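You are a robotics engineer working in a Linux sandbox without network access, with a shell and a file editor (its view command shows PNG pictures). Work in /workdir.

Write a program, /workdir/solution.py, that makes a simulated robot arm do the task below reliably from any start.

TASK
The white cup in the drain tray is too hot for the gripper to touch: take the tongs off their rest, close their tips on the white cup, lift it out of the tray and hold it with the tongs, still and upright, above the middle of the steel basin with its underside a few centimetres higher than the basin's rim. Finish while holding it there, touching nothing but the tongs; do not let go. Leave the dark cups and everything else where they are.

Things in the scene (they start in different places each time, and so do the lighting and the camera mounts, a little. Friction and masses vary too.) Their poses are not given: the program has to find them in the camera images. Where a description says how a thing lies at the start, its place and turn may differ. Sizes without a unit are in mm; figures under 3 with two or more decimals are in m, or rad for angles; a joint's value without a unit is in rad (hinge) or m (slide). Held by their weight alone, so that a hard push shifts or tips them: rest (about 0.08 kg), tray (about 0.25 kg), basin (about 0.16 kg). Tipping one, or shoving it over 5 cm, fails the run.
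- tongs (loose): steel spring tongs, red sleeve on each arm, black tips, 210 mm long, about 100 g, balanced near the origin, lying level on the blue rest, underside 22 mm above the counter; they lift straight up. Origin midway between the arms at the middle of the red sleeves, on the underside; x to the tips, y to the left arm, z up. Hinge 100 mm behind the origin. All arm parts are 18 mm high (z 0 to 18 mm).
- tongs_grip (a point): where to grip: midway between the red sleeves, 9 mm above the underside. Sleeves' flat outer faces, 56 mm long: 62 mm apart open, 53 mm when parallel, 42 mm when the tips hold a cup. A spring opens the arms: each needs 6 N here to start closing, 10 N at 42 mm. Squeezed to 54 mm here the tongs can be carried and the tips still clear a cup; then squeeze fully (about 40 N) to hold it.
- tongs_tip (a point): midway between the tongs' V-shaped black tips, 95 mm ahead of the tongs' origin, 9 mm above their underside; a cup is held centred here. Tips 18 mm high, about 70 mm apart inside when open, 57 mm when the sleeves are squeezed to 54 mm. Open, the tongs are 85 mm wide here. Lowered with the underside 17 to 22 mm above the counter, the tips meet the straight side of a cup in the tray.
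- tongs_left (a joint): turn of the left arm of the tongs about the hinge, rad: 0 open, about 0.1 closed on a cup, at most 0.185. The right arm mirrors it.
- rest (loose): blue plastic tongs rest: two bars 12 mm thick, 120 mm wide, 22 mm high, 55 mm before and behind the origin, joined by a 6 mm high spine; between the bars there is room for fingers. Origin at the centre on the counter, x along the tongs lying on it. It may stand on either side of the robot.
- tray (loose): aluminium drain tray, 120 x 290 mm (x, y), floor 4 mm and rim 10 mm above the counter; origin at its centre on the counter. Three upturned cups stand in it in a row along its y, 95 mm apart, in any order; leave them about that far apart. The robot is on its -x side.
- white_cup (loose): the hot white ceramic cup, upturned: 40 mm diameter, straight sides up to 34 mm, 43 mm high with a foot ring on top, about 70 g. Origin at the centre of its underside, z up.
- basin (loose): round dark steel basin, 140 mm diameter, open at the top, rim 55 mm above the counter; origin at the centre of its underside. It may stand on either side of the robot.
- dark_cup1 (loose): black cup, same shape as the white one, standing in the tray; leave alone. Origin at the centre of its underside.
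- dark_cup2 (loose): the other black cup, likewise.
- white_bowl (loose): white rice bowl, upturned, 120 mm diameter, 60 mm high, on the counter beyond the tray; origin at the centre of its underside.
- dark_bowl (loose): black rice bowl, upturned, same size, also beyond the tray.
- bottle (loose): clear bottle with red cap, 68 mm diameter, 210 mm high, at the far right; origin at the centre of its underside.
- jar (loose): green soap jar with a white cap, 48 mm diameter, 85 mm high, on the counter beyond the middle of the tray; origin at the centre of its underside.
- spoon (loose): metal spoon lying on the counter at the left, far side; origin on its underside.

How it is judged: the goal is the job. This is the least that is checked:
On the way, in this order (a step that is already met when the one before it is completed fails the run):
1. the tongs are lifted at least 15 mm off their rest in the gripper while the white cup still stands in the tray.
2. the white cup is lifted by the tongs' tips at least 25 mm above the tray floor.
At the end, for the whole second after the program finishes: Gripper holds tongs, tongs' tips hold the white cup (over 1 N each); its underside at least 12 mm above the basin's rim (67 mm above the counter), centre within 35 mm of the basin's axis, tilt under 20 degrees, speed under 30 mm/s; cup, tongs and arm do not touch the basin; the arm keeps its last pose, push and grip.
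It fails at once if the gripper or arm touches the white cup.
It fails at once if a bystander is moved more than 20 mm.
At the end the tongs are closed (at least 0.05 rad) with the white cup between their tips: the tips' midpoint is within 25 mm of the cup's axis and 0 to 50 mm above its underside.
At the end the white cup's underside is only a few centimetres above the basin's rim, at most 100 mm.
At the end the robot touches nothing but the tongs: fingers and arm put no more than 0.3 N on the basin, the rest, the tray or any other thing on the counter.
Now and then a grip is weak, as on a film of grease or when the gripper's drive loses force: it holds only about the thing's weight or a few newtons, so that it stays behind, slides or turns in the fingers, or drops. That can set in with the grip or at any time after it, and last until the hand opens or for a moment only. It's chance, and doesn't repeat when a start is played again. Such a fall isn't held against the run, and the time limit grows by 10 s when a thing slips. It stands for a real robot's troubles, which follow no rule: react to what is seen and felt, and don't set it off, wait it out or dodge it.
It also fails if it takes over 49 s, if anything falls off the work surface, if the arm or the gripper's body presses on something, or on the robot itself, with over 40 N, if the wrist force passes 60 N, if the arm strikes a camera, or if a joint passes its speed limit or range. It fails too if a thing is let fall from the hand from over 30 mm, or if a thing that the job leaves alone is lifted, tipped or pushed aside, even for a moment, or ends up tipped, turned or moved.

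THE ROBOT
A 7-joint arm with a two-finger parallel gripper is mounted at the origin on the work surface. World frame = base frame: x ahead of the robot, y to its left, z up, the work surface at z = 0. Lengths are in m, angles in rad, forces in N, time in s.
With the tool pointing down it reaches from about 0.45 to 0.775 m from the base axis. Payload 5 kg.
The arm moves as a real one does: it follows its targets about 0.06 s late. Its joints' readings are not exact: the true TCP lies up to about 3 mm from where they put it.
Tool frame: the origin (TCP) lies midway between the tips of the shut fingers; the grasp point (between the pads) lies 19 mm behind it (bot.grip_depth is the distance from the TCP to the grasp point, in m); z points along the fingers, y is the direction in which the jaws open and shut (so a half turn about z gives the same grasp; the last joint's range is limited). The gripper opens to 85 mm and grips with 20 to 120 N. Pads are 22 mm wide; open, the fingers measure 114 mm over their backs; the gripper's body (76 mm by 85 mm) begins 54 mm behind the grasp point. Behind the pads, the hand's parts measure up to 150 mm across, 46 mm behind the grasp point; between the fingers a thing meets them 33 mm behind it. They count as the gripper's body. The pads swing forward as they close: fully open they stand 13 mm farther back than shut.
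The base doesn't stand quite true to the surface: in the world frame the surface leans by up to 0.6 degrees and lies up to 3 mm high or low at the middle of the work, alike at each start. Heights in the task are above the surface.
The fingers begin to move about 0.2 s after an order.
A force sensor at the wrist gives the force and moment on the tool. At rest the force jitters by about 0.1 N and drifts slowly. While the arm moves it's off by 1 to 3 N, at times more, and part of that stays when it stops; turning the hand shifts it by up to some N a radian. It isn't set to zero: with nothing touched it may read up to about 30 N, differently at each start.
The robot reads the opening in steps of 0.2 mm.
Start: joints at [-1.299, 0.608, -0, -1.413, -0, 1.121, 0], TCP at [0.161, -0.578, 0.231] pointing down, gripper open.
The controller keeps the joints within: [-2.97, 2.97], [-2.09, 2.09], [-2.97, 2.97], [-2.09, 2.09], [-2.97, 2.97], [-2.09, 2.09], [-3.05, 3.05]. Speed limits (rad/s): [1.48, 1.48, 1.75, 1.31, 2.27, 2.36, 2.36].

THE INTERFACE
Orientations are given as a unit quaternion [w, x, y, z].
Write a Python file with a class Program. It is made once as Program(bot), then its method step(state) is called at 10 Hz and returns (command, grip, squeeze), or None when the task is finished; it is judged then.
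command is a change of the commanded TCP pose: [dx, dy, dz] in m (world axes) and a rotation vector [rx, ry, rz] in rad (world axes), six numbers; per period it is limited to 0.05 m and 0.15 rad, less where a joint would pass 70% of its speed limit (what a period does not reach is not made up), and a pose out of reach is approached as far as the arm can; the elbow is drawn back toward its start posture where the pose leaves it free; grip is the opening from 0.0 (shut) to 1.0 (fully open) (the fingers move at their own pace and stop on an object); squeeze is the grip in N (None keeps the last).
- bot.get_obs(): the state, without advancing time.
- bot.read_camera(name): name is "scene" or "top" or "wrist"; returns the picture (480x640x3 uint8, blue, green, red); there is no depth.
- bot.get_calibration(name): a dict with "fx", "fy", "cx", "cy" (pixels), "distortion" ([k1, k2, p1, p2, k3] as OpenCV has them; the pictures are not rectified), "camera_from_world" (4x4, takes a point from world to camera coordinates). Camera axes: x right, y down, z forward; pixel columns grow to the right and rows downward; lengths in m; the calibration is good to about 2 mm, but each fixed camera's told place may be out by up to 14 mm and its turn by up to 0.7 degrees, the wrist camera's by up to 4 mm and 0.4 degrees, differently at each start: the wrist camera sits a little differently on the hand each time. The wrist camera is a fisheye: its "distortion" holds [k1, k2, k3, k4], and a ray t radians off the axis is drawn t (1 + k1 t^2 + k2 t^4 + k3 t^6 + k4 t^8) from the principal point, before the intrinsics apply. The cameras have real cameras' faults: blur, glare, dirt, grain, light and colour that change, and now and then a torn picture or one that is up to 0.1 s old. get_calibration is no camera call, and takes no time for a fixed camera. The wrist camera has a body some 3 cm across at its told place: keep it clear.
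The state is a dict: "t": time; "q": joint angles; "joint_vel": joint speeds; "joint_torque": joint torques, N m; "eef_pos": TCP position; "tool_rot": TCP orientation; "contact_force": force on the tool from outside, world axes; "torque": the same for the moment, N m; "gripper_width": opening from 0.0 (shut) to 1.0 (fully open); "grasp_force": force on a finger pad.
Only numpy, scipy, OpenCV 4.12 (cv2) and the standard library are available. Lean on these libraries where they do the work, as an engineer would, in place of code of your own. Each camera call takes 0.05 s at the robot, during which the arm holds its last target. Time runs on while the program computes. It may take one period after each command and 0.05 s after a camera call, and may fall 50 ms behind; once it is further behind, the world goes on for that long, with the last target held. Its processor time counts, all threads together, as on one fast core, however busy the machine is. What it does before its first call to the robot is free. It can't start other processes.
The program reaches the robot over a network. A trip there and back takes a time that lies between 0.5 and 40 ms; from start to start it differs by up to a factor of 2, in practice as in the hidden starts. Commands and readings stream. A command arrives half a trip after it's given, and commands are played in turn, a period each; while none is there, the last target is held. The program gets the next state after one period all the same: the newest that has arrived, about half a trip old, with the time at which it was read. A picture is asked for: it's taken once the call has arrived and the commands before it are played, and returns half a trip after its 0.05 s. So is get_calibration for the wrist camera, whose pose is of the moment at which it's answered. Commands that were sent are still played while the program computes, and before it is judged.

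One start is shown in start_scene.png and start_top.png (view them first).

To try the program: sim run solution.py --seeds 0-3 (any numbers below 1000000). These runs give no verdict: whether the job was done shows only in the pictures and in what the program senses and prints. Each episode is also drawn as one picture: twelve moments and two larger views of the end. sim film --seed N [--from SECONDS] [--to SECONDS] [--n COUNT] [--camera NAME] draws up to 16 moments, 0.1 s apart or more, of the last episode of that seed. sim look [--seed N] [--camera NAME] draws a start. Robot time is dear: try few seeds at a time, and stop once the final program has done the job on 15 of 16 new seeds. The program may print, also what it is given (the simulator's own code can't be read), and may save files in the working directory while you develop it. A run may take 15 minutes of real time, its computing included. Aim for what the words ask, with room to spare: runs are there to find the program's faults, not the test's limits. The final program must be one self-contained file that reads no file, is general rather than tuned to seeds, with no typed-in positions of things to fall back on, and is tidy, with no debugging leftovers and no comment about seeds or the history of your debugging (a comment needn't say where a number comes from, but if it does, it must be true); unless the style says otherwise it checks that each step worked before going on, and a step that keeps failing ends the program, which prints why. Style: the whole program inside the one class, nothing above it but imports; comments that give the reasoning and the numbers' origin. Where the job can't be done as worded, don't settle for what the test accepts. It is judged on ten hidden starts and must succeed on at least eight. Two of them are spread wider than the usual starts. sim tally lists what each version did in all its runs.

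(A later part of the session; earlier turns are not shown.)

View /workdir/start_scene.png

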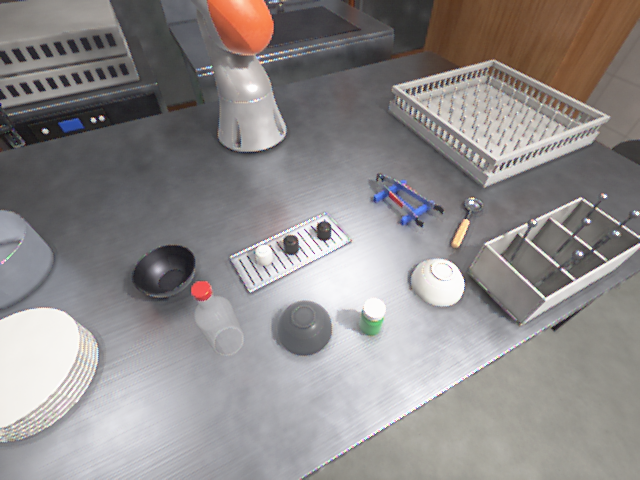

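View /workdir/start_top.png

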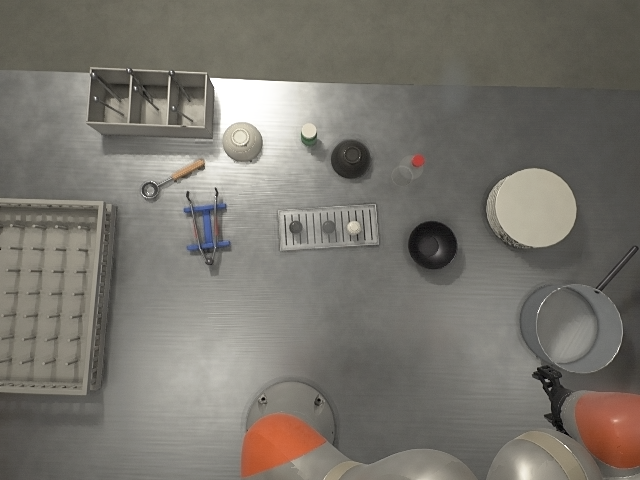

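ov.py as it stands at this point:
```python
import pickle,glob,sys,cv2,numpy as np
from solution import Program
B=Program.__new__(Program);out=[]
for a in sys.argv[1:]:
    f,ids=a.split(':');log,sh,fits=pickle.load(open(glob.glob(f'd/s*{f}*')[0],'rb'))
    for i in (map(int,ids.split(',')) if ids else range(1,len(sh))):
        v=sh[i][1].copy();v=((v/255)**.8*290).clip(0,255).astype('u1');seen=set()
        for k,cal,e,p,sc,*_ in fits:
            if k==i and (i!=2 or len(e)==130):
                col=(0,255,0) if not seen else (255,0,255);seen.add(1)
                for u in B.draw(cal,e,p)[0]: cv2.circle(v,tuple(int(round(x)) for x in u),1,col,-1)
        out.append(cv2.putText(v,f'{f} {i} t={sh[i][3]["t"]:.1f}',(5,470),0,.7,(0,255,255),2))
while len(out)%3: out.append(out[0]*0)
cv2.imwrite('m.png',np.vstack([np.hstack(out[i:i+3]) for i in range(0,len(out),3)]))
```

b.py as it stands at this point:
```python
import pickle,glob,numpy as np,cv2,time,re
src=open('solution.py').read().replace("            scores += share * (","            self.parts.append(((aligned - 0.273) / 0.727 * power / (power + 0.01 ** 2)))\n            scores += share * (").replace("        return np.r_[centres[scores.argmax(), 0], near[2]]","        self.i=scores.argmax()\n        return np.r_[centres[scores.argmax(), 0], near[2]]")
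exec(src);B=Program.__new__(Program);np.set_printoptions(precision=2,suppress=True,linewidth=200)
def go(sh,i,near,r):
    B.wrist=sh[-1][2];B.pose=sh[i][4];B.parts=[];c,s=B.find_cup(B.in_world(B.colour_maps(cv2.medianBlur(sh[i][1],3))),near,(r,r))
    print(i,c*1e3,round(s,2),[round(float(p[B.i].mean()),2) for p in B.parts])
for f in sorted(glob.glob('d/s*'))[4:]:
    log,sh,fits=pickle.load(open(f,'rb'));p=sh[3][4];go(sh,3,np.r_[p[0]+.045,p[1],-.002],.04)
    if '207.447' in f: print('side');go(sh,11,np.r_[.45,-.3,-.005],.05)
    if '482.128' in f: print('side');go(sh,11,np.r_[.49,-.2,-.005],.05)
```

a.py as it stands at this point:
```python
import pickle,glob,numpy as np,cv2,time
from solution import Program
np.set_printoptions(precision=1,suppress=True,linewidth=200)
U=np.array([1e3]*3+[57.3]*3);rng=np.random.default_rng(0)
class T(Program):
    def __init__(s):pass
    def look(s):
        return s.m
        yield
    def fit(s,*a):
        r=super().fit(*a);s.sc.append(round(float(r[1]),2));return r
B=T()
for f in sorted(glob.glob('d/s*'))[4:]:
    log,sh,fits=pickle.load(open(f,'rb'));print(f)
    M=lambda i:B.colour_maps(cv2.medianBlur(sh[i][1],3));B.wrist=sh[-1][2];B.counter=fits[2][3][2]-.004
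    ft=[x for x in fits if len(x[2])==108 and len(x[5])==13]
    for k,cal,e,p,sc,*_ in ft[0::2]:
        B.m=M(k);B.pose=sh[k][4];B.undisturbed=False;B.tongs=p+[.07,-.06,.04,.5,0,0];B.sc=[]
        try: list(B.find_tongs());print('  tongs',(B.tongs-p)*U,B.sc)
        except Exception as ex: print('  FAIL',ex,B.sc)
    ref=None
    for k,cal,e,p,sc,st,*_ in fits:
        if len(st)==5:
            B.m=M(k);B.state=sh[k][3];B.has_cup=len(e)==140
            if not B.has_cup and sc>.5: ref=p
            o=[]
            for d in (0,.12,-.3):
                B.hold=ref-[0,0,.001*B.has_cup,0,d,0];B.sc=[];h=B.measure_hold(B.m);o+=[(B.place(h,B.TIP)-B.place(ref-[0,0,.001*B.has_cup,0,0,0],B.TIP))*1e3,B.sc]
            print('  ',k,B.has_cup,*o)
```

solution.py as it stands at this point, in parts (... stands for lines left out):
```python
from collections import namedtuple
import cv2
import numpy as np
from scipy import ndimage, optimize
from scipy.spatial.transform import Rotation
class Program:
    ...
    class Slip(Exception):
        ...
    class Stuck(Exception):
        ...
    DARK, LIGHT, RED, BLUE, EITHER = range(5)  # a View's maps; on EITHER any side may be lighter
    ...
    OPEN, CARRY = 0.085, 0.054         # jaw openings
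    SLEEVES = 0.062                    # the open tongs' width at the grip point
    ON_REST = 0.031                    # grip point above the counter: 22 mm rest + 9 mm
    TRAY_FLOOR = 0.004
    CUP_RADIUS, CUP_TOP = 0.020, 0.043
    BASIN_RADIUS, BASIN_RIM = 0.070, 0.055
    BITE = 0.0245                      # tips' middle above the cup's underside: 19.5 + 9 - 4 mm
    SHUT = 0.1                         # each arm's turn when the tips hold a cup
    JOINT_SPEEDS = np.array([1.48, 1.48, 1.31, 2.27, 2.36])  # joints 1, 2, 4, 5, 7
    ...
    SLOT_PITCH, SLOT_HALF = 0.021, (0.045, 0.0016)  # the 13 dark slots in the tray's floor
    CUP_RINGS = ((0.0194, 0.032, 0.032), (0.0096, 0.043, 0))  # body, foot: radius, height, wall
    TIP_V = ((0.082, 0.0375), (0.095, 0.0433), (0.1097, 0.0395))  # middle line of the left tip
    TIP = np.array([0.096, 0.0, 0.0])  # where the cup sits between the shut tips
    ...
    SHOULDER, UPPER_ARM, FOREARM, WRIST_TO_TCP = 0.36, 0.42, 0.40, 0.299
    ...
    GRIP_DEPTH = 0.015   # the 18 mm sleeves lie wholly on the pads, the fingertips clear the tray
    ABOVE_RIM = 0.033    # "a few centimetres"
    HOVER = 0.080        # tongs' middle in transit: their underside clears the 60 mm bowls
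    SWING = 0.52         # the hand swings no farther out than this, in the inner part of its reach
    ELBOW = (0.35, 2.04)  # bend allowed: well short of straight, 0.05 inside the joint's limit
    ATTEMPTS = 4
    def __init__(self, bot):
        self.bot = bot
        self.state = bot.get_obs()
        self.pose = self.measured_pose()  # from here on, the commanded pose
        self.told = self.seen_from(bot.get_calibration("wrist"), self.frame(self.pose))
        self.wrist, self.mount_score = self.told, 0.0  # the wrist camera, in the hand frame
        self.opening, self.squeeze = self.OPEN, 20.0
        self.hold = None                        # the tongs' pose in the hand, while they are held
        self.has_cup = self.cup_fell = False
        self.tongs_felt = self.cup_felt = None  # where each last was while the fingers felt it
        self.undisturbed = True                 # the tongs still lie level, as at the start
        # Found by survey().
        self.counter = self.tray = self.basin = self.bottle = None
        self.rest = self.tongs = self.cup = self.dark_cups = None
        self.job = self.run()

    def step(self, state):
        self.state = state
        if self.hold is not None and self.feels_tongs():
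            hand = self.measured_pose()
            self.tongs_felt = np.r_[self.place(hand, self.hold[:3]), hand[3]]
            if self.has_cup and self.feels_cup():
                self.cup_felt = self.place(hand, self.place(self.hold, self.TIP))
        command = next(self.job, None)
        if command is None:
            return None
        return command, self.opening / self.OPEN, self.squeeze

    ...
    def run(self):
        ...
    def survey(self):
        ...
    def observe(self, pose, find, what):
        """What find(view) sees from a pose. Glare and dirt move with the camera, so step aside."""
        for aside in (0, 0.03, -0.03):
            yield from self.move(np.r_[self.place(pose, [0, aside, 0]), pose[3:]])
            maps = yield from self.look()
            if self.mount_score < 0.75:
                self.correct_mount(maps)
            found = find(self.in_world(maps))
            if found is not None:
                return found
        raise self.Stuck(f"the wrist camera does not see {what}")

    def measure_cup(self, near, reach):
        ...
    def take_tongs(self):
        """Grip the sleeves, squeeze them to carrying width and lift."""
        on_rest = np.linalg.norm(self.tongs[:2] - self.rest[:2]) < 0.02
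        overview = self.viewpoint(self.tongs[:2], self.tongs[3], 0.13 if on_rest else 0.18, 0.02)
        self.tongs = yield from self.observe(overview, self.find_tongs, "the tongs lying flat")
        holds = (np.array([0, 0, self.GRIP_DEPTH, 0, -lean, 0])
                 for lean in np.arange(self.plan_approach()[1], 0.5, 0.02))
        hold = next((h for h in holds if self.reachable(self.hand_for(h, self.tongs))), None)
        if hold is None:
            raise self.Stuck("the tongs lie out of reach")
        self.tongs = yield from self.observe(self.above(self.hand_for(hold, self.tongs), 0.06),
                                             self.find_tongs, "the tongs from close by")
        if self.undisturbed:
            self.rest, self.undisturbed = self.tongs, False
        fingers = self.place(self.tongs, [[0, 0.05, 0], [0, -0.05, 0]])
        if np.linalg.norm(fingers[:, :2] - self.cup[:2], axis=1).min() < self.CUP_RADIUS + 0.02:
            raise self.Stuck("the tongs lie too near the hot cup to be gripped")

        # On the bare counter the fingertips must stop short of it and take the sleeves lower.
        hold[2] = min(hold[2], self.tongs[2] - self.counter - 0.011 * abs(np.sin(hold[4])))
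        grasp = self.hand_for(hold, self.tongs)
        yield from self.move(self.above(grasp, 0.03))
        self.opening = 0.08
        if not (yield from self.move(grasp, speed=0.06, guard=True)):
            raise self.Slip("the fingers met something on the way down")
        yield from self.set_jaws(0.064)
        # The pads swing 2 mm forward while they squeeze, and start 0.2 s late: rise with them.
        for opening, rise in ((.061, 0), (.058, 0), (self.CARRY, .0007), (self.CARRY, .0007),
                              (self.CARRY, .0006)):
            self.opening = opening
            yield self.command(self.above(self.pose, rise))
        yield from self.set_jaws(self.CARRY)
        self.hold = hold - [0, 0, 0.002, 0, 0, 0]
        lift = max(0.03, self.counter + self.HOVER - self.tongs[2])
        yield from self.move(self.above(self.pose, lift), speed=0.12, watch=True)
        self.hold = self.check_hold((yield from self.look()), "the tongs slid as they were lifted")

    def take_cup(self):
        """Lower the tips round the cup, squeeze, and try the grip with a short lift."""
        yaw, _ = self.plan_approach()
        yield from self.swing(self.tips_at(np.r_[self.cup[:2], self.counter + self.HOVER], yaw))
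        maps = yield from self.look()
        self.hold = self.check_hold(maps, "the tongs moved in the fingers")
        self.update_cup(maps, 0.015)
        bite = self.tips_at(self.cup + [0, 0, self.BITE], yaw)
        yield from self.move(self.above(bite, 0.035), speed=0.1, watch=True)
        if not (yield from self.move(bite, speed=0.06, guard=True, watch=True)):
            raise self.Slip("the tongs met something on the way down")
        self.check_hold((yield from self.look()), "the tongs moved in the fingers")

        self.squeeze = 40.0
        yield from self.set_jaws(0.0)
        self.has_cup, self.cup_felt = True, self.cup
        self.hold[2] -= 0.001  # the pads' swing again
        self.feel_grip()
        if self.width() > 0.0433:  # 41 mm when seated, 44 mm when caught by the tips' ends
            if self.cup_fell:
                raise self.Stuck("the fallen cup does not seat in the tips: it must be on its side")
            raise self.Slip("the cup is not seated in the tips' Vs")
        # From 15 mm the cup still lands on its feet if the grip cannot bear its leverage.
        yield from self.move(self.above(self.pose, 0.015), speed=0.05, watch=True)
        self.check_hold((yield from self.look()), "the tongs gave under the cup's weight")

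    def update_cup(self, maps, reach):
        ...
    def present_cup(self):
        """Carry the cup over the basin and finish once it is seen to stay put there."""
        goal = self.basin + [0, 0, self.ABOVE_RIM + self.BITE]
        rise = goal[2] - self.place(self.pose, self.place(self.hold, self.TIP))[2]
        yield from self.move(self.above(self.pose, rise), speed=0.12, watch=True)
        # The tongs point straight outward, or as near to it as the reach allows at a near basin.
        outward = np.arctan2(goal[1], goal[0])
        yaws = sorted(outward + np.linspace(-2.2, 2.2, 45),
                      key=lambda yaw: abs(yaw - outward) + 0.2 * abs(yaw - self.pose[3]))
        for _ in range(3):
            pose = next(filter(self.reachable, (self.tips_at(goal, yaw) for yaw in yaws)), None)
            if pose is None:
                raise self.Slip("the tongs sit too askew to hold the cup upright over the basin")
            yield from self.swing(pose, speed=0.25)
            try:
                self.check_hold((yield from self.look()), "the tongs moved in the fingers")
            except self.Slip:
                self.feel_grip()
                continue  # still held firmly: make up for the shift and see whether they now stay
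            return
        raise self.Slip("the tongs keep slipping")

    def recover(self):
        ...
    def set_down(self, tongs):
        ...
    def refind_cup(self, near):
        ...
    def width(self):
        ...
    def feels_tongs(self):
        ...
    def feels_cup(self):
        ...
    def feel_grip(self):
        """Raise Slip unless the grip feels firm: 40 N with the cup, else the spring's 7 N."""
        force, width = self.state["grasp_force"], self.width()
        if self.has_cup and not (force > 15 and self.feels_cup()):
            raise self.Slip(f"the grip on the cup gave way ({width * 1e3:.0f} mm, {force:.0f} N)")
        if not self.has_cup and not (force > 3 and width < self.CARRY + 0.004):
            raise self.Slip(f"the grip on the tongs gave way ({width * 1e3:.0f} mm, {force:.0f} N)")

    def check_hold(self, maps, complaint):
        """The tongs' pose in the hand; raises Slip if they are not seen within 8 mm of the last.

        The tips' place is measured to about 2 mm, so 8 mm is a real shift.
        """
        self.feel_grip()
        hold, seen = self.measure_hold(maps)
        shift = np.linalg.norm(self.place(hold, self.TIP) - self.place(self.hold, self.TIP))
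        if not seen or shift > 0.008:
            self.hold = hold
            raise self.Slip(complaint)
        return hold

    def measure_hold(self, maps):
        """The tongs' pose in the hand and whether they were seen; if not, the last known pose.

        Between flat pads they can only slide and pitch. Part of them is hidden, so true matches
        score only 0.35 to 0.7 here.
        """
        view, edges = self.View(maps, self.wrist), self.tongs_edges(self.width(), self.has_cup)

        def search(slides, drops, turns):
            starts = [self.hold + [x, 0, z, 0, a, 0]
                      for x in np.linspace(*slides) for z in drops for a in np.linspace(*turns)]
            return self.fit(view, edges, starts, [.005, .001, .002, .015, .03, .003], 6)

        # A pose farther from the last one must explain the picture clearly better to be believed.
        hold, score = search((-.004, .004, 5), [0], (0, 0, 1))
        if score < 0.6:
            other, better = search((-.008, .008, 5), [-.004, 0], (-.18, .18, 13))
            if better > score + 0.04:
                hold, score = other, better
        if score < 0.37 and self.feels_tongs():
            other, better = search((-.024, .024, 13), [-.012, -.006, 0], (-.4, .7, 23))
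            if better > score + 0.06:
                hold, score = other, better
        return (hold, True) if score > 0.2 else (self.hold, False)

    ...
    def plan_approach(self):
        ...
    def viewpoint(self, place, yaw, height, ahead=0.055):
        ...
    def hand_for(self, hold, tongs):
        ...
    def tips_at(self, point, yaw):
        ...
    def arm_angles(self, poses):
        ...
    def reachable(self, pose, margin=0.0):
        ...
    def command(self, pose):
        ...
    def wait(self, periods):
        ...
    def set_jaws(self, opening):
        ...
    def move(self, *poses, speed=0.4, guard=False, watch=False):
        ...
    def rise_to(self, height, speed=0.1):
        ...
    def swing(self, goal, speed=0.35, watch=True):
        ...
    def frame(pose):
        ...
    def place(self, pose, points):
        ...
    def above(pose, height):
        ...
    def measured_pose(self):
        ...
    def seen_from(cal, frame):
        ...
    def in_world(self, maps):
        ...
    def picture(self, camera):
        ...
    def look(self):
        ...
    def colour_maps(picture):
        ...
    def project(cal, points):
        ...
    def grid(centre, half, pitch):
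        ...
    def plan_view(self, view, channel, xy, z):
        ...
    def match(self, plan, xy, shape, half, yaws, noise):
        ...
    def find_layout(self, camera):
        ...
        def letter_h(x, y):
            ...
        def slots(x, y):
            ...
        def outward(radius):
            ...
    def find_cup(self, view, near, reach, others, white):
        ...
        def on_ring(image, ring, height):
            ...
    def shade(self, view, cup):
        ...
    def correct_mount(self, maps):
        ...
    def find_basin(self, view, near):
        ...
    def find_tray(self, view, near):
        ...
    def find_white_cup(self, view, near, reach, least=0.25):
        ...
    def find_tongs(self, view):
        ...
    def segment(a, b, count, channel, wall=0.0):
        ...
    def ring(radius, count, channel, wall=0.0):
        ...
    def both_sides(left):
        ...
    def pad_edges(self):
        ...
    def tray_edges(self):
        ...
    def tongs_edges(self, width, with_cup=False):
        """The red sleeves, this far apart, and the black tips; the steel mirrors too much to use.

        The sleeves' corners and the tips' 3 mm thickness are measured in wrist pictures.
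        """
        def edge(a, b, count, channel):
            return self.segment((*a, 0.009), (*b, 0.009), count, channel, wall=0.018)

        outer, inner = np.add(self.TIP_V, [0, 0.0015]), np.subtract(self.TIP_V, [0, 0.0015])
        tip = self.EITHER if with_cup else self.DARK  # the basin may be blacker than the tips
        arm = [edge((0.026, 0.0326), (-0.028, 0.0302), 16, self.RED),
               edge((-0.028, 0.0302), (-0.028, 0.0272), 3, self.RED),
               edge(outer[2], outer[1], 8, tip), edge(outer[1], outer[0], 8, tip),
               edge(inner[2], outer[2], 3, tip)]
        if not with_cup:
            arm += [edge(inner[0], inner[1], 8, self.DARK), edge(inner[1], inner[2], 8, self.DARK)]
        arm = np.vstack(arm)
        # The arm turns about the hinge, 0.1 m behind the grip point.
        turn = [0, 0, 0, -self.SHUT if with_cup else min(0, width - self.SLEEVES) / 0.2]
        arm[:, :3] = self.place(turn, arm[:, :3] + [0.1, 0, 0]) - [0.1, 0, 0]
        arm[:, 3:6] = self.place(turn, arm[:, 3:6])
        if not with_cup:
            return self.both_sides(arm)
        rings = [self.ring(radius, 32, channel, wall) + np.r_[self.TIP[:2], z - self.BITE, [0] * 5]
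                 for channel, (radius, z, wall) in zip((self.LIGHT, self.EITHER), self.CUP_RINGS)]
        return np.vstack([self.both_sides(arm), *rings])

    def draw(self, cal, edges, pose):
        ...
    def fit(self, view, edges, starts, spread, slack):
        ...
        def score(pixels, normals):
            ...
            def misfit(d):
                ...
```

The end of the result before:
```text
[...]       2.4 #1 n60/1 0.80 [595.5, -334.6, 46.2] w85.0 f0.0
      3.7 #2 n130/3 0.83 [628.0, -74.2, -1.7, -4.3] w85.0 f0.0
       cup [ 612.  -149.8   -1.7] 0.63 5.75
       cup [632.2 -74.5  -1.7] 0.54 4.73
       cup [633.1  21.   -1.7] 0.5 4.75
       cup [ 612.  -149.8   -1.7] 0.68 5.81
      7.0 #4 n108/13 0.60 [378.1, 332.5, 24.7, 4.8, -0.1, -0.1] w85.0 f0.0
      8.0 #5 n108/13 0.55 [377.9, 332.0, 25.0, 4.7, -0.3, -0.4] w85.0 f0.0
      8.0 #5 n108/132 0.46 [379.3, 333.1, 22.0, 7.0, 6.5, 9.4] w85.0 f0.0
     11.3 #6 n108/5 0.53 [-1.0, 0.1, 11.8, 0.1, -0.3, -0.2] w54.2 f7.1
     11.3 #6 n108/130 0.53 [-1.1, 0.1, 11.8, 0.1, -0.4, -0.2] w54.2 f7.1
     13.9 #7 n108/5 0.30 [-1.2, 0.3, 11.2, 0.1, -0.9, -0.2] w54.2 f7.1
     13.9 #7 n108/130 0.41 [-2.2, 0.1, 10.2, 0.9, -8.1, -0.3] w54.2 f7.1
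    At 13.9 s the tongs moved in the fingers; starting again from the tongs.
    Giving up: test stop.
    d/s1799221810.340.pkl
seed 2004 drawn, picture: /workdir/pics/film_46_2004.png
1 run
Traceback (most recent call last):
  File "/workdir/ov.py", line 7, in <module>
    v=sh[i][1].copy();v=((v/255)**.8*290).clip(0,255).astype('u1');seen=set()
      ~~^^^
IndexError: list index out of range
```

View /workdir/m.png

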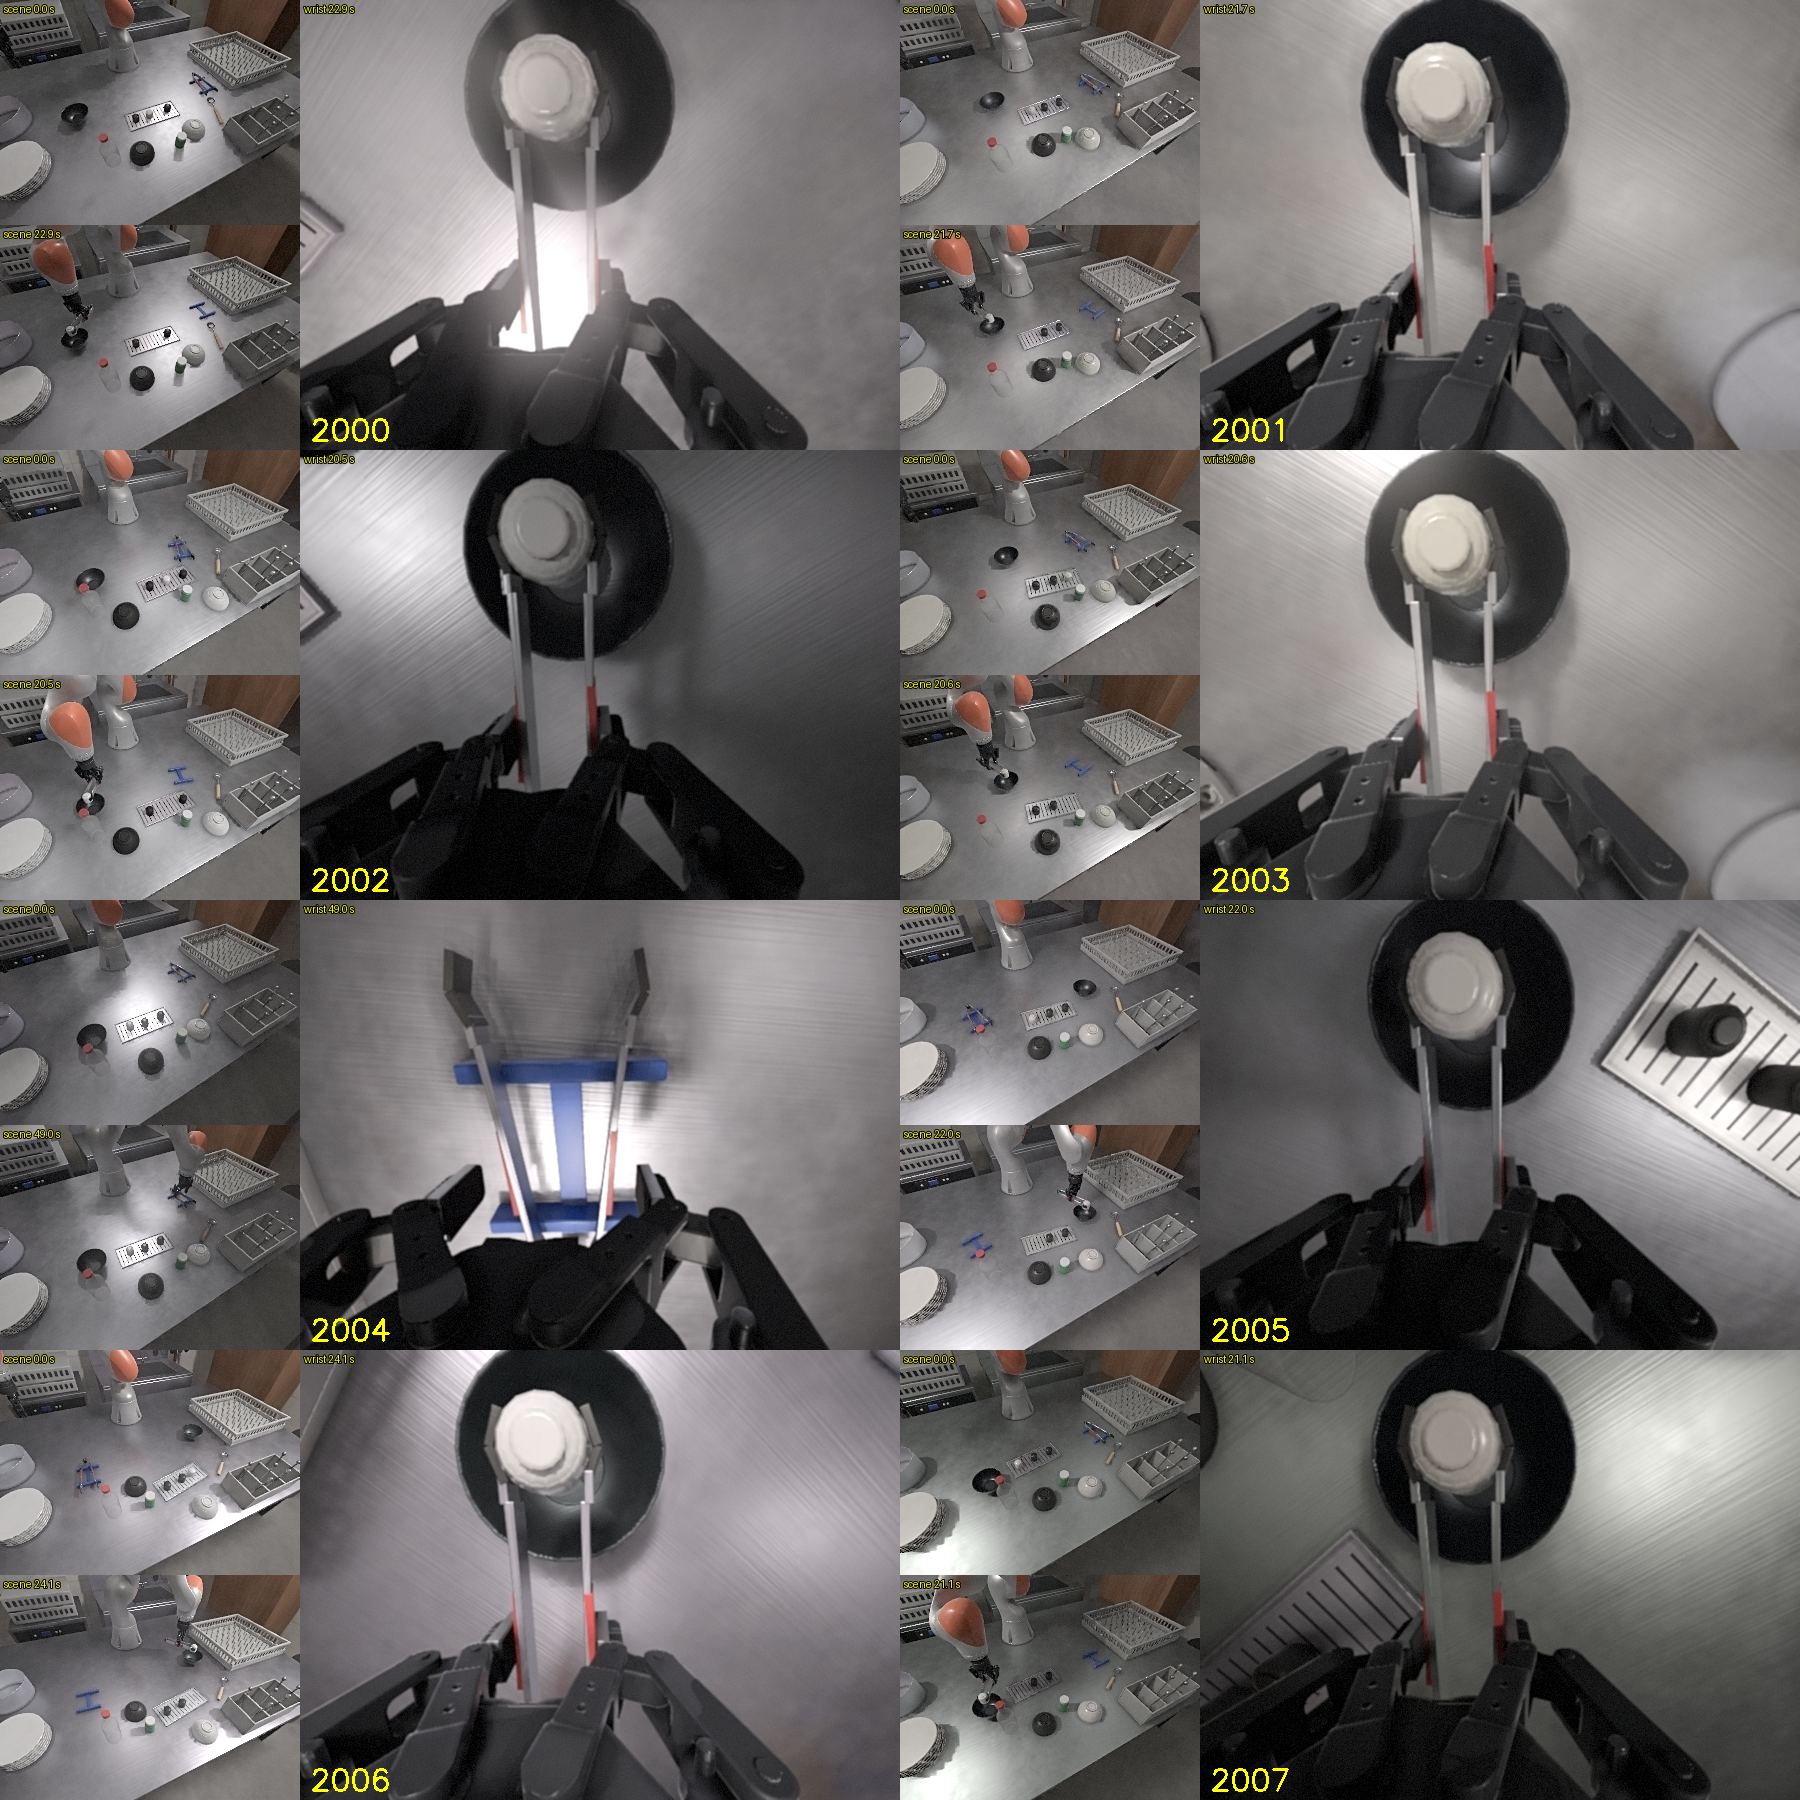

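```bash
cd /workdir; python3 ov.py 810.340:5,6,7
```

View /workdir/m.png

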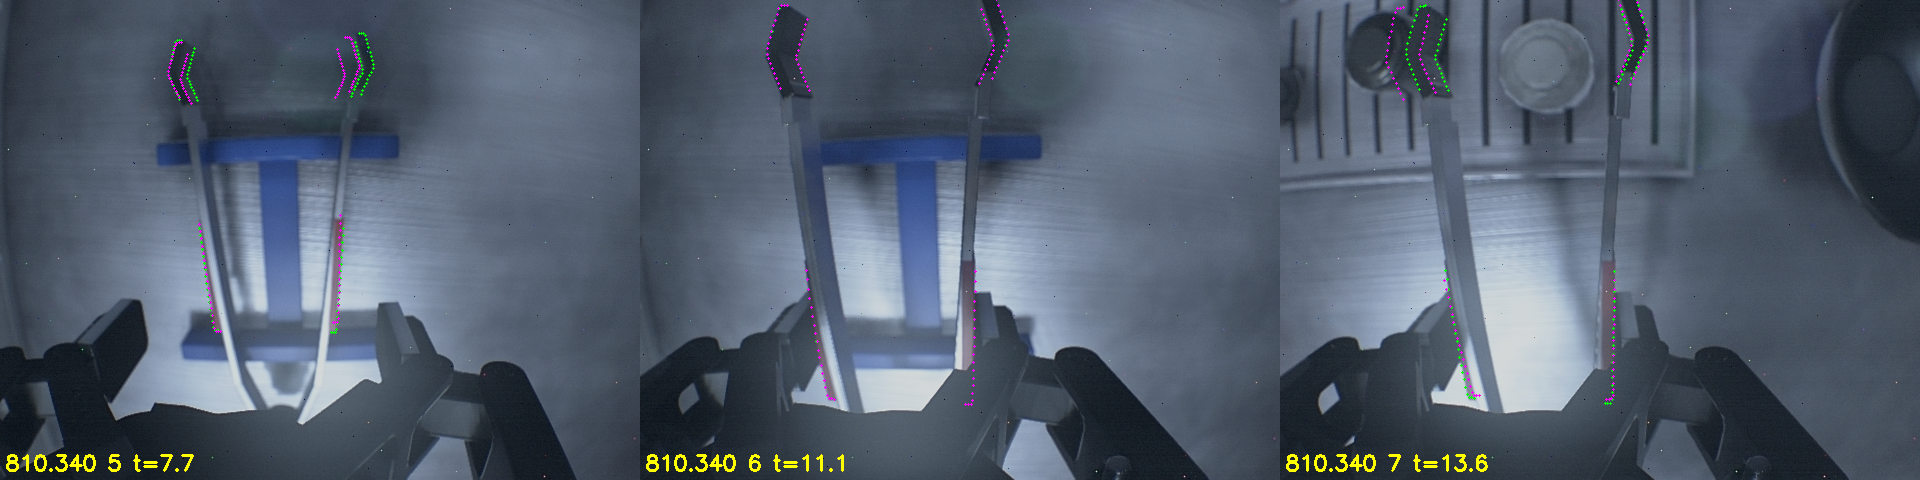

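```bash
cd /workdir; cat > b.py <<'E'
import pickle,glob,numpy as np,cv2
from solution import Program
np.set_printoptions(precision=2,suppress=True,linewidth=220)
B=Program.__new__(Program);V=[]
for f in sorted(glob.glob('d/s*'))[4:]:
    if '023.635' in f: continue
    log,sh,fits=pickle.load(open(f,'rb'))
    for k,cal,e,p,sc,st,*_ in fits:
        if len(st)==5 and len(e)==108 and sc>.55: V.append((cv2.GaussianBlur(B.colour_maps(cv2.medianBlur(sh[k][1],3))[1],(0,0),1),cal,p))
print(len(V));G=[np.gradient(v[0]) for v in V]
ys=np.arange(.026,.040,.0005);print(' '*14,ys*1e3)
for side in(1,-1):
  for z in(.009,-.009):
    for x in(.036,.064):
      o=[]
      for y in ys:
        e=B.segment((x+.006,y+.0005,z),(x-.006,y-.0005,z),8,4);t=[0,0,0,-.039]
        e[:,:3]=B.place(t,e[:,:3]+[.1,0,0])-[.1,0,0];e[:,3:6]=B.place(t,e[:,3:6])
        if side<0:e=B.both_sides(e)[8:]
        r=[]
        for (L,cal,p),(gy,gx) in zip(V,G):
            uv,n=B.draw(cal,e,p);i=np.clip(uv.round().astype(int),0,[639,479]);g=np.c_[gx[i[:,1],i[:,0]],gy[i[:,1],i[:,0]]];r.append(np.mean((g*n).sum(1)**2/((g*g).sum(1)+.025**2)))
        o.append(np.mean(r))
      print('%2d %6.3f %.3f'%(side,z,x),np.array(o))
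E
python3 b.py
```

```text
41
               [26.  26.5 27.  27.5 28.  28.5 29.  29.5 30.  30.5 31.  31.5 32.  32.5 33.  33.5 34.  34.5 35.  35.5 36.  36.5 37.  37.5 38.  38.5 39.  39.5 40. ]
 1  0.009 0.036 [0.03 0.02 0.02 0.04 0.21 0.5  0.59 0.58 0.54 0.39 0.21 0.2  0.37 0.49 0.57 0.57 0.26 0.1  0.08 0.06 0.06 0.06 0.07 0.07 0.07 0.07 0.07 0.07 0.06]
 1  0.009 0.064 [0.43 0.23 0.07 0.04 0.02 0.03 0.04 0.04 0.05 0.09 0.46 0.73 0.69 0.57 0.39 0.25 0.18 0.27 0.42 0.57 0.55 0.4  0.25 0.21 0.25 0.27 0.27 0.24 0.2 ]
 1 -0.009 0.036 [0.07 0.07 0.06 0.06 0.22 0.52 0.64 0.59 0.38 0.15 0.07 0.05 0.04 0.04 0.03 0.03 0.02 0.05 0.2  0.38 0.5  0.58 0.59 0.44 0.36 0.32 0.33 0.35 0.39]
 1 -0.009 0.064 [0.2  0.2  0.22 0.21 0.23 0.23 0.22 0.2  0.2  0.22 0.38 0.57 0.61 0.45 0.19 0.06 0.03 0.02 0.04 0.04 0.04 0.04 0.04 0.13 0.35 0.54 0.6  0.55 0.48]
-1  0.009 0.036 [0.15 0.13 0.12 0.23 0.52 0.64 0.59 0.62 0.56 0.23 0.26 0.27 0.42 0.59 0.62 0.32 0.07 0.04 0.04 0.04 0.05 0.06 0.07 0.09 0.1  0.1  0.08 0.08 0.07]
-1  0.009 0.064 [0.22 0.21 0.19 0.19 0.16 0.16 0.18 0.18 0.23 0.39 0.61 0.71 0.65 0.65 0.37 0.17 0.16 0.21 0.58 0.68 0.47 0.2  0.16 0.18 0.17 0.14 0.14 0.15 0.2 ]
-1 -0.009 0.036 [0.14 0.13 0.11 0.09 0.18 0.51 0.7  0.61 0.53 0.6  0.48 0.26 0.23 0.22 0.38 0.49 0.59 0.51 0.21 0.09 0.05 0.05 0.05 0.06 0.06 0.07 0.08 0.09 0.09]
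-1 -0.009 0.064 [0.22 0.21 0.2  0.19 0.18 0.16 0.18 0.2  0.18 0.21 0.39 0.61 0.69 0.69 0.62 0.55 0.38 0.23 0.15 0.19 0.42 0.64 0.62 0.43 0.21 0.18 0.2  0.2  0.18]
```

```bash
cd /workdir; cp solution.py prev.py; python3 - <<'E'
s=open('solution.py').read()
def rep(a,b,n=1):
    global s
    assert s.count(a)==n,(a,s.count(a))
    s=s.replace(a,b)
def sec(a,b,new):
    global s
    i=s.index(a);j=s.index(b,i);s=s[:i]+new+s[j:]
rep('''"""The red sleeves, this far apart, and the black tips; the steel mirrors too much to use.

        The sleeves' corners and the tips' 3 mm thickness are measured in wrist pictures.''','''"""The red sleeves, this far apart, the steel between them and the tips, and the black tips.

        The corners' places and the tips' 3 mm thickness are measured in wrist pictures.''')
rep('''               edge(outer[2], outer[1], 8, tip)''','''               edge((0.07, 0.0362), (0.03, 0.0325), 8, self.EITHER),
               edge((0.03, 0.0285), (0.07, 0.0322), 8, self.EITHER),
               edge(outer[2], outer[1], 8, tip)''')
sec("    def check_hold(","    def measure_hold",'''    def check_hold(self, complaint):
        """Look at the tongs in the hand; return their pose and the picture, or raise Slip.

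        The tips' place is measured to about 2 mm, so 8 mm is a real shift. But things behind
        the tips can pass for them, so a second look, from higher up, has to show the same shift.
        """
        def apart(a, b):
            return np.linalg.norm(self.place(a, self.TIP) - self.place(b, self.TIP))

        first = None
        while True:
            maps = yield from self.look()
            self.feel_grip()
            hold, seen = self.measure_hold(maps)
            if seen and apart(hold, self.hold) < 0.008:
                return hold, maps
            if first is not None:
                break
            first = hold
            if not self.has_cup:  # a cup that may be slipping is better kept low
                yield from self.move(self.above(self.pose, 0.04), speed=0.12, watch=True)
        if seen and apart(first, self.hold) > 0 and apart(hold, first) > apart(hold, self.hold):
            return self.hold, maps  # the two looks contradict each other
        self.hold = hold
        raise self.Slip(complaint)

''')
rep('''self.hold = self.check_hold((yield from self.look()), "the tongs slid as they were lifted")''','''self.hold, _ = yield from self.check_hold("the tongs slid as they were lifted")''')
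rep('''        maps = yield from self.look()
        self.hold = self.check_hold(maps, "the tongs moved in the fingers")
''','''        self.hold, maps = yield from self.check_hold("the tongs moved in the fingers")
''')
rep('''        self.check_hold((yield from self.look()), "the tongs moved in the fingers")

        self.squeeze''','''
        self.squeeze''')
rep('''self.check_hold((yield from self.look()), "the tongs gave under the cup's weight")''','''yield from self.check_hold("the tongs gave under the cup's weight")''')
rep('''self.check_hold((yield from self.look()), "the tongs moved in the fingers")''','''yield from self.check_hold("the tongs moved in the fingers")''')
open('solution.py','w').write(s)
E
cat > a.py <<'E'
import pickle,glob,numpy as np,cv2,sys
from multiprocessing import Pool
from solution import Program
np.set_printoptions(precision=1,suppress=True,linewidth=200)
U=np.array([1e3]*3+[57.3]*3);cv2.setNumThreads(1)
class T(Program):
    def __init__(s):pass
    def fit(s,*a):
        r=super().fit(*a);s.sc.append(round(float(r[1]),2));return r
def job(f):
    B=T();out=[f]
    log,sh,fits=pickle.load(open(f,'rb'))
    M=lambda i:B.colour_maps(cv2.medianBlur(sh[i][1],3));B.wrist=sh[-1][2];B.counter=-.006
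    o=[]
    for k,cal,e,p,sc,st,*_ in fits:
        if len(e)==108 and len(st)==13 and sc>.5:
            B.pose=sh[k][4];B.undisturbed=False;B.tongs=p+[.01,-.01,0,.05,0,0];B.sc=[]
            q=B.find_tongs(B.in_world(M(k)));o+=[((q-p)*U)[:4],B.sc]
    out.append(' free '+' '.join(map(str,o)));ref=None
    for k,cal,e,p,sc,st,*_ in fits:
        if len(st)==5 and sh[k][3]['grasp_force']>3:
            m=M(k);B.state=sh[k][3];B.has_cup=len(e)==140
            if not B.has_cup and sh[k][4][2]<.04 and ref is not None: continue
            if not B.has_cup and sc>.45: ref=p
            o=[];r=ref-[0,0,.001*B.has_cup,0,0,0]
            for d in (0,.12,-.3):
                B.hold=r-[0,0,0,0,d,0];B.sc=[];h,_=B.measure_hold(m);o+=[round(np.linalg.norm(B.place(h,B.TIP)-B.place(r,B.TIP))*1e3,1),B.sc]
            out.append(f'   {k} {int(B.has_cup)} '+' '.join(map(str,o))+(' FALSE' if o[0]>5 else '')+(' miss' if max(o[2],o[4])>6 else ''))
    return '\n'.join(out)
with Pool(4) as p:
    for r in p.map(job,sorted(glob.glob('d/s*'))[4:]):print(r)
E
OMP_NUM_THREADS=1 python3 a.py
```

```text
d/s1799218957.155.pkl
 free [ 0.  -0.2  0.2  0. ] [0.69] [ 0.1 -0.2  1.   0.2] [0.67]
   6 0 0.1 [0.6, 0.6] 0.1 [0.27, 0.6] 0.1 [0.16, 0.31, 0.6]
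   7 0 0.1 [0.61] 0.1 [0.27, 0.61] 0.1 [0.21, 0.3, 0.61]
   9 1 1.3 [0.36, 0.36, 0.36] 1.3 [0.28, 0.36, 0.37] 10.6 [0.27, 0.36, 0.36] miss
   10 1 2.4 [0.45, 0.45] 2.4 [0.31, 0.45] 2.4 [0.24, 0.35, 0.45]
d/s1799219060.424.pkl
 free [-0.1 -0.  -0.   0. ] [0.65] [ 0.   0.1  0.4 -0. ] [0.58, 0.58]
   6 0 0.4 [0.56, 0.56] 0.3 [0.43, 0.56] 5.1 [0.17, 0.46]
   7 0 0.1 [0.52, 0.52] 0.2 [0.32, 0.52] 0.2 [0.21, 0.28, 0.52]
   9 1 1.8 [0.43, 0.43] 1.8 [0.38, 0.43] 1.8 [0.29, 0.36, 0.43]
   10 1 1.1 [0.49, 0.49] 5.1 [0.48, 0.49] 1.1 [0.35, 0.35, 0.49]
d/s1799219060.876.pkl
 free [ 0.3 -0.2  1.9  0.2] [0.67] [ 0.  -0.1  0.4  0.1] [0.68]
   6 0 0.2 [0.57, 0.57] 0.8 [0.56, 0.57] 0.2 [0.25, 0.33, 0.57]
   7 0 0.2 [0.5, 0.5] 0.2 [0.35, 0.5] 0.2 [0.19, 0.28, 0.5]
   9 1 2.0 [0.4, 0.4] 2.0 [0.24, 0.4] 2.0 [0.26, 0.33, 0.4]
   10 1 1.4 [0.48, 0.48] 1.4 [0.29, 0.48] 1.4 [0.25, 0.33, 0.48]
d/s1799219061.733.pkl
 free [ 0.1 -0.1  0.6  0. ] [0.61] [-0.  -0.1  0.4  0. ] [0.61]
   6 0 0.1 [0.58, 0.58] 0.1 [0.38, 0.58] 2.4 [0.24, 0.48]
   7 0 0.3 [0.46, 0.46] 0.3 [0.4, 0.46] 0.3 [0.17, 0.32, 0.46]
   9 1 1.4 [0.37, 0.37] 3.6 [0.34, 0.37, 0.37] 2.2 [0.25, 0.28, 0.38]
   10 1 1.5 [0.42, 0.43] 4.5 [0.42, 0.43] 1.5 [0.21, 0.31, 0.42]
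d/s1799219069.018.pkl
 free [ 0.  -0.2  0.7  0.1] [0.67] [ 0.  -0.2  0.4  0.1] [0.67]
   6 0 0.1 [0.62] 0.1 [0.45, 0.62] 0.1 [0.25, 0.29, 0.62]
   7 0 0.1 [0.56, 0.55] 0.1 [0.45, 0.55] 4.7 [0.27, 0.44]
   9 1 1.3 [0.42, 0.42] 1.3 [0.35, 0.42] 1.3 [0.28, 0.33, 0.42]
   10 1 0.8 [0.5, 0.5] 4.0 [0.47, 0.5] 0.8 [0.32, 0.34, 0.5]
d/s1799219148.686.pkl
 free [ 0.1 -0.1  0.6  0.1] [0.7] [ 0.  -0.1  0.1  0.1] [0.67]
   6 0 0.2 [0.59, 0.59] 1.4 [0.58, 0.59] 5.9 [0.12, 0.41]
   7 0 0.1 [0.6, 0.6] 0.1 [0.37, 0.6] 12.3 [0.29, 0.38] miss
   9 1 2.7 [0.4, 0.4] 2.7 [0.3, 0.4] 2.7 [0.26, 0.31, 0.4]
   10 1 1.8 [0.49, 0.49] 1.8 [0.3, 0.49] 10.4 [0.3, 0.38] miss
d/s1799219149.951.pkl
 free [ 0.  -0.1  0.2  0. ] [0.61] [ 0.1 -0.3  1.1  0.2] [0.63]
   6 0 0.1 [0.62] 0.1 [0.47, 0.62] 0.1 [0.27, 0.37, 0.62]
   7 0 0.1 [0.58, 0.58] 0.1 [0.35, 0.58] 0.1 [0.15, 0.36, 0.58]
   9 1 2.6 [0.43, 0.43] 3.7 [0.41, 0.43] 2.6 [0.29, 0.36, 0.43]
   10 1 1.1 [0.5, 0.5] 3.6 [0.47, 0.5] 10.6 [0.3, 0.4] miss
d/s1799219150.800.pkl
 free [-0.2 -0.2  0.   0.1] [0.6, 0.6] [-0.  -0.  -0.1  0.1] [0.58, 0.58]
   6 0 0.7 [0.52, 0.52] 0.7 [0.32, 0.52] 6.1 [0.22, 0.43] miss
   7 0 0.2 [0.55, 0.55] 0.2 [0.38, 0.55] 0.2 [0.16, 0.37, 0.55]
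   9 1 1.2 [0.44, 0.44] 1.2 [0.38, 0.44] 1.2 [0.25, 0.36, 0.44]
   10 1 0.8 [0.42, 0.41] 2.3 [0.41, 0.41] 0.7 [0.23, 0.32, 0.41]
d/s1799219259.881.pkl
 free [ 0.  -0.3  0.7  0.1] [0.68] [ 0.  -0.1  0.1  0.1] [0.66]
d/s1799219383.305.pkl
 free [-0.1 -0.2 -0.   0. ] [0.69] [ 0.1 -0.3  0.7  0.2] [0.64] [-0.  -0.2 -0.2  0. ] [0.59, 0.6] [-0.2 -0.1 -0.3 -0. ] [0.58, 0.57]
   6 0 0.5 [0.53, 0.53] 0.5 [0.31, 0.53] 0.5 [0.22, 0.36, 0.53]
   10 0 0.3 [0.55, 0.55] 0.2 [0.55, 0.55] 6.2 [0.2, 0.38] miss
   11 0 0.1 [0.57, 0.57] 0.1 [0.29, 0.57] 0.1 [0.22, 0.3, 0.57]
   13 1 1.4 [0.4, 0.4] 0.7 [0.27, 0.4] 1.4 [0.23, 0.3, 0.4]
   14 1 1.3 [0.45, 0.44] 1.3 [0.32, 0.44] 1.2 [0.27, 0.32, 0.44]
d/s1799219482.128.pkl
 free [-0.2 -0.1 -0.2  0.1] [0.69] [-0.1 -0.   0.1  0. ] [0.69]
   6 0 0.1 [0.6] 0.1 [0.46, 0.6] 6.0 [0.16, 0.48]
   7 0 0.2 [0.62] 0.2 [0.47, 0.62] 0.2 [0.29, 0.28, 0.62]
   9 1 1.9 [0.44, 0.44] 1.8 [0.28, 0.44] 1.8 [0.26, 0.34, 0.44]
   10 0 0.1 [0.55, 0.55] 0.1 [0.21, 0.55] 0.1 [0.21, 0.25, 0.55]
d/s1799219651.607.pkl
 free [ 0.2 -0.2  1.3  0.2] [0.69] [ 0.1 -0.   0.3  0. ] [0.67] [-0.  -0.1  0.1  0. ] [0.68] [ 0. -0. -0.  0.] [0.68]
   6 0 0.1 [0.6] 0.1 [0.4, 0.6] 5.5 [0.25, 0.39]
   7 0 0.1 [0.43, 0.43] 0.3 [0.31, 0.43] 5.4 [0.2, 0.43]
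   9 1 1.1 [0.43, 0.43] 1.2 [0.35, 0.43] 1.1 [0.26, 0.3, 0.43]
   10 1 1.9 [0.36, 0.36, 0.36] 1.9 [0.22, 0.36, 0.37] 11.7 [0.21, 0.3, 0.36] miss
   11 0 0.3 [0.42, 0.41] 0.3 [0.33, 0.41] 6.8 [0.2, 0.4] miss
   16 0 0.1 [0.61] 0.1 [0.4, 0.61] 6.3 [0.24, 0.38] miss
   17 0 0.1 [0.44, 0.44] 0.1 [0.32, 0.44] 6.5 [0.18, 0.41] miss
   19 1 1.3 [0.44, 0.44] 1.3 [0.36, 0.44] 1.3 [0.25, 0.29, 0.44]
   20 1 2.1 [0.5, 0.5] 1.7 [0.5, 0.5] 2.2 [0.23, 0.34, 0.5]
d/s1799220095.036.pkl
 free [ 0.1 -0.2  1.   0.1] [0.69] [-0.1 -0.1  0.2  0. ] [0.67] [-0.1 -0.1  0.1 -0. ] [0.69] [-0.1 -0.1  0.1  0. ] [0.67]
   9 0 0.1 [0.52, 0.52] 0.0 [0.32, 0.52] 7.6 [0.21, 0.4] miss
   10 0 0.9 [0.51, 0.51] 0.9 [0.3, 0.51] 0.9 [0.16, 0.32, 0.51]
   12 1 1.8 [0.42, 0.42] 1.8 [0.23, 0.42] 1.8 [0.24, 0.29, 0.42]
   13 1 0.8 [0.41, 0.41] 0.8 [0.3, 0.41] 0.8 [0.28, 0.34, 0.41]
d/s1799220207.447.pkl
 free [-0.1 -0.2  0.6  0. ] [0.66] [ 0.  -0.2  0.2  0.1] [0.65]
   6 0 0.0 [0.6, 0.6] 0.0 [0.35, 0.6] 6.9 [0.24, 0.38] miss
   7 0 1.1 [0.59, 0.59] 1.1 [0.38, 0.59] 1.1 [0.16, 0.26, 0.59]
   9 1 1.2 [0.42, 0.42] 1.2 [0.28, 0.42] 1.2 [0.28, 0.34, 0.42]
d/s1799220381.490.pkl
 free [ 0.  -0.2  0.6  0.1] [0.66] [-0.2 -0.1  0.6  0. ] [0.68] [-0.   0.1  0.2 -0. ] [0.65] [ 0.   0.1 -0.1 -0.1] [0.68]
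   6 0 0.2 [0.57, 0.57] 0.2 [0.35, 0.57] 0.2 [0.17, 0.3, 0.57]
   7 0 0.9 [0.51, 0.51] 0.9 [0.36, 0.51] 0.9 [0.16, 0.31, 0.51]
   9 1 2.0 [0.39, 0.4] 3.5 [0.37, 0.4, 0.39] 1.9 [0.23, 0.33, 0.4]
   10 1 2.4 [0.39, 0.39] 2.2 [0.27, 0.39] 8.9 [0.26, 0.34, 0.39] miss
   11 0 0.2 [0.52, 0.52] 0.2 [0.35, 0.52] 6.8 [0.17, 0.39] miss
   14 0 0.2 [0.57, 0.57] 0.2 [0.36, 0.57] 0.2 [0.14, 0.32, 0.57]
   15 0 0.9 [0.51, 0.51] 0.8 [0.34, 0.51] 0.8 [0.17, 0.32, 0.51]
   17 1 2.4 [0.42, 0.41] 2.1 [0.37, 0.41] 2.4 [0.24, 0.34, 0.42]
   18 1 3.1 [0.44, 0.44] 3.2 [0.34, 0.44] 3.1 [0.27, 0.37, 0.45]
d/s1799220662.307.pkl
 free [ 0.2 -0.3  1.2  0.2] [0.62] [ 0.2 -0.2  0.6  0.1] [0.61]
   6 0 0.2 [0.51, 0.51] 2.1 [0.48, 0.51] 0.3 [0.1, 0.5]
   7 0 13.7 [0.22, 0.37] 13.1 [0.17, 0.37] 27.2 [0.48, 0.49] FALSE miss
   9 1 28.3 [0.24, 0.39] 28.6 [0.2, 0.24, 0.39] 28.7 [0.39, 0.39] FALSE miss
   10 1 22.5 [0.27, 0.42] 22.7 [0.26, 0.27, 0.42] 23.2 [0.43, 0.42] FALSE miss
   11 1 21.6 [0.3, 0.53] 23.9 [0.25, 0.34, 0.54] 25.6 [0.54, 0.54] FALSE miss
d/s1799221023.635.pkl
 free [-0.1  0.1  0.3  0. ] [0.69] [0.1 0.1 0.3 0. ] [0.7] [ 2.   1.  -2.6 -2.5] [0.53, 0.56]
   6 0 0.3 [0.57, 0.57] 0.3 [0.5, 0.57] 6.8 [0.28, 0.39] miss
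   10 0 0.5 [0.37, 0.37] 12.7 [0.34, 0.37, 0.39] 8.8 [0.26, 0.39] miss
   11 0 3.8 [0.35, 0.37, 0.38] 4.0 [0.33, 0.37] 4.0 [0.3, 0.24, 0.38]
   13 1 4.4 [0.28, 0.35, 0.35] 4.4 [0.26, 0.35, 0.31] 8.3 [0.24, 0.3, 0.35] miss
   14 1 3.2 [0.4, 0.4] 2.9 [0.34, 0.4] 12.4 [0.33, 0.38] miss
d/s1799221180.422.pkl
 free [ 0.1 -0.3  1.3  0.1] [0.72] [ 0.1 -0.1  0.4  0.1] [0.7] [-0.1 -0.1 -0.1 -0. ] [0.71] [-0.  -0.1 -0.   0. ] [0.7]
   6 0 0.1 [0.58, 0.58] 0.1 [0.36, 0.58] 6.8 [0.24, 0.4] miss
   7 0 1.1 [0.54, 0.54] 1.1 [0.4, 0.54] 1.1 [0.18, 0.35, 0.54]
   9 1 1.8 [0.4, 0.4] 1.8 [0.36, 0.4] 0.8 [0.18, 0.39]
   10 1 0.9 [0.37, 0.37] 0.9 [0.24, 0.37] 0.9 [0.19, 0.27, 0.37]
   11 0 0.1 [0.54, 0.54] 0.1 [0.31, 0.54] 7.3 [0.13, 0.39] miss
   14 0 0.1 [0.57, 0.58] 0.2 [0.4, 0.58] 7.3 [0.24, 0.39] miss
   15 0 1.2 [0.55, 0.55] 1.2 [0.4, 0.55] 1.2 [0.17, 0.33, 0.55]
   17 1 1.7 [0.39, 0.39] 3.6 [0.39, 0.39] 0.7 [0.18, 0.38]
   18 1 0.9 [0.47, 0.47] 1.1 [0.33, 0.47] 1.1 [0.27, 0.33, 0.47]
d/s1799221810.340.pkl
 free [-0.1 -0.1 -0.5 -0. ] [0.52, 0.53] [-0.   0.  -0.4 -0. ] [0.47, 0.47]
   6 0 0.2 [0.52, 0.52] 0.2 [0.35, 0.52] 0.2 [0.1, 0.27, 0.52]
   7 0 0.6 [0.33, 0.32, 0.32] 11.8 [0.37, 0.32, 0.34] 19.6 [0.32, 0.35, 0.32] miss
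```

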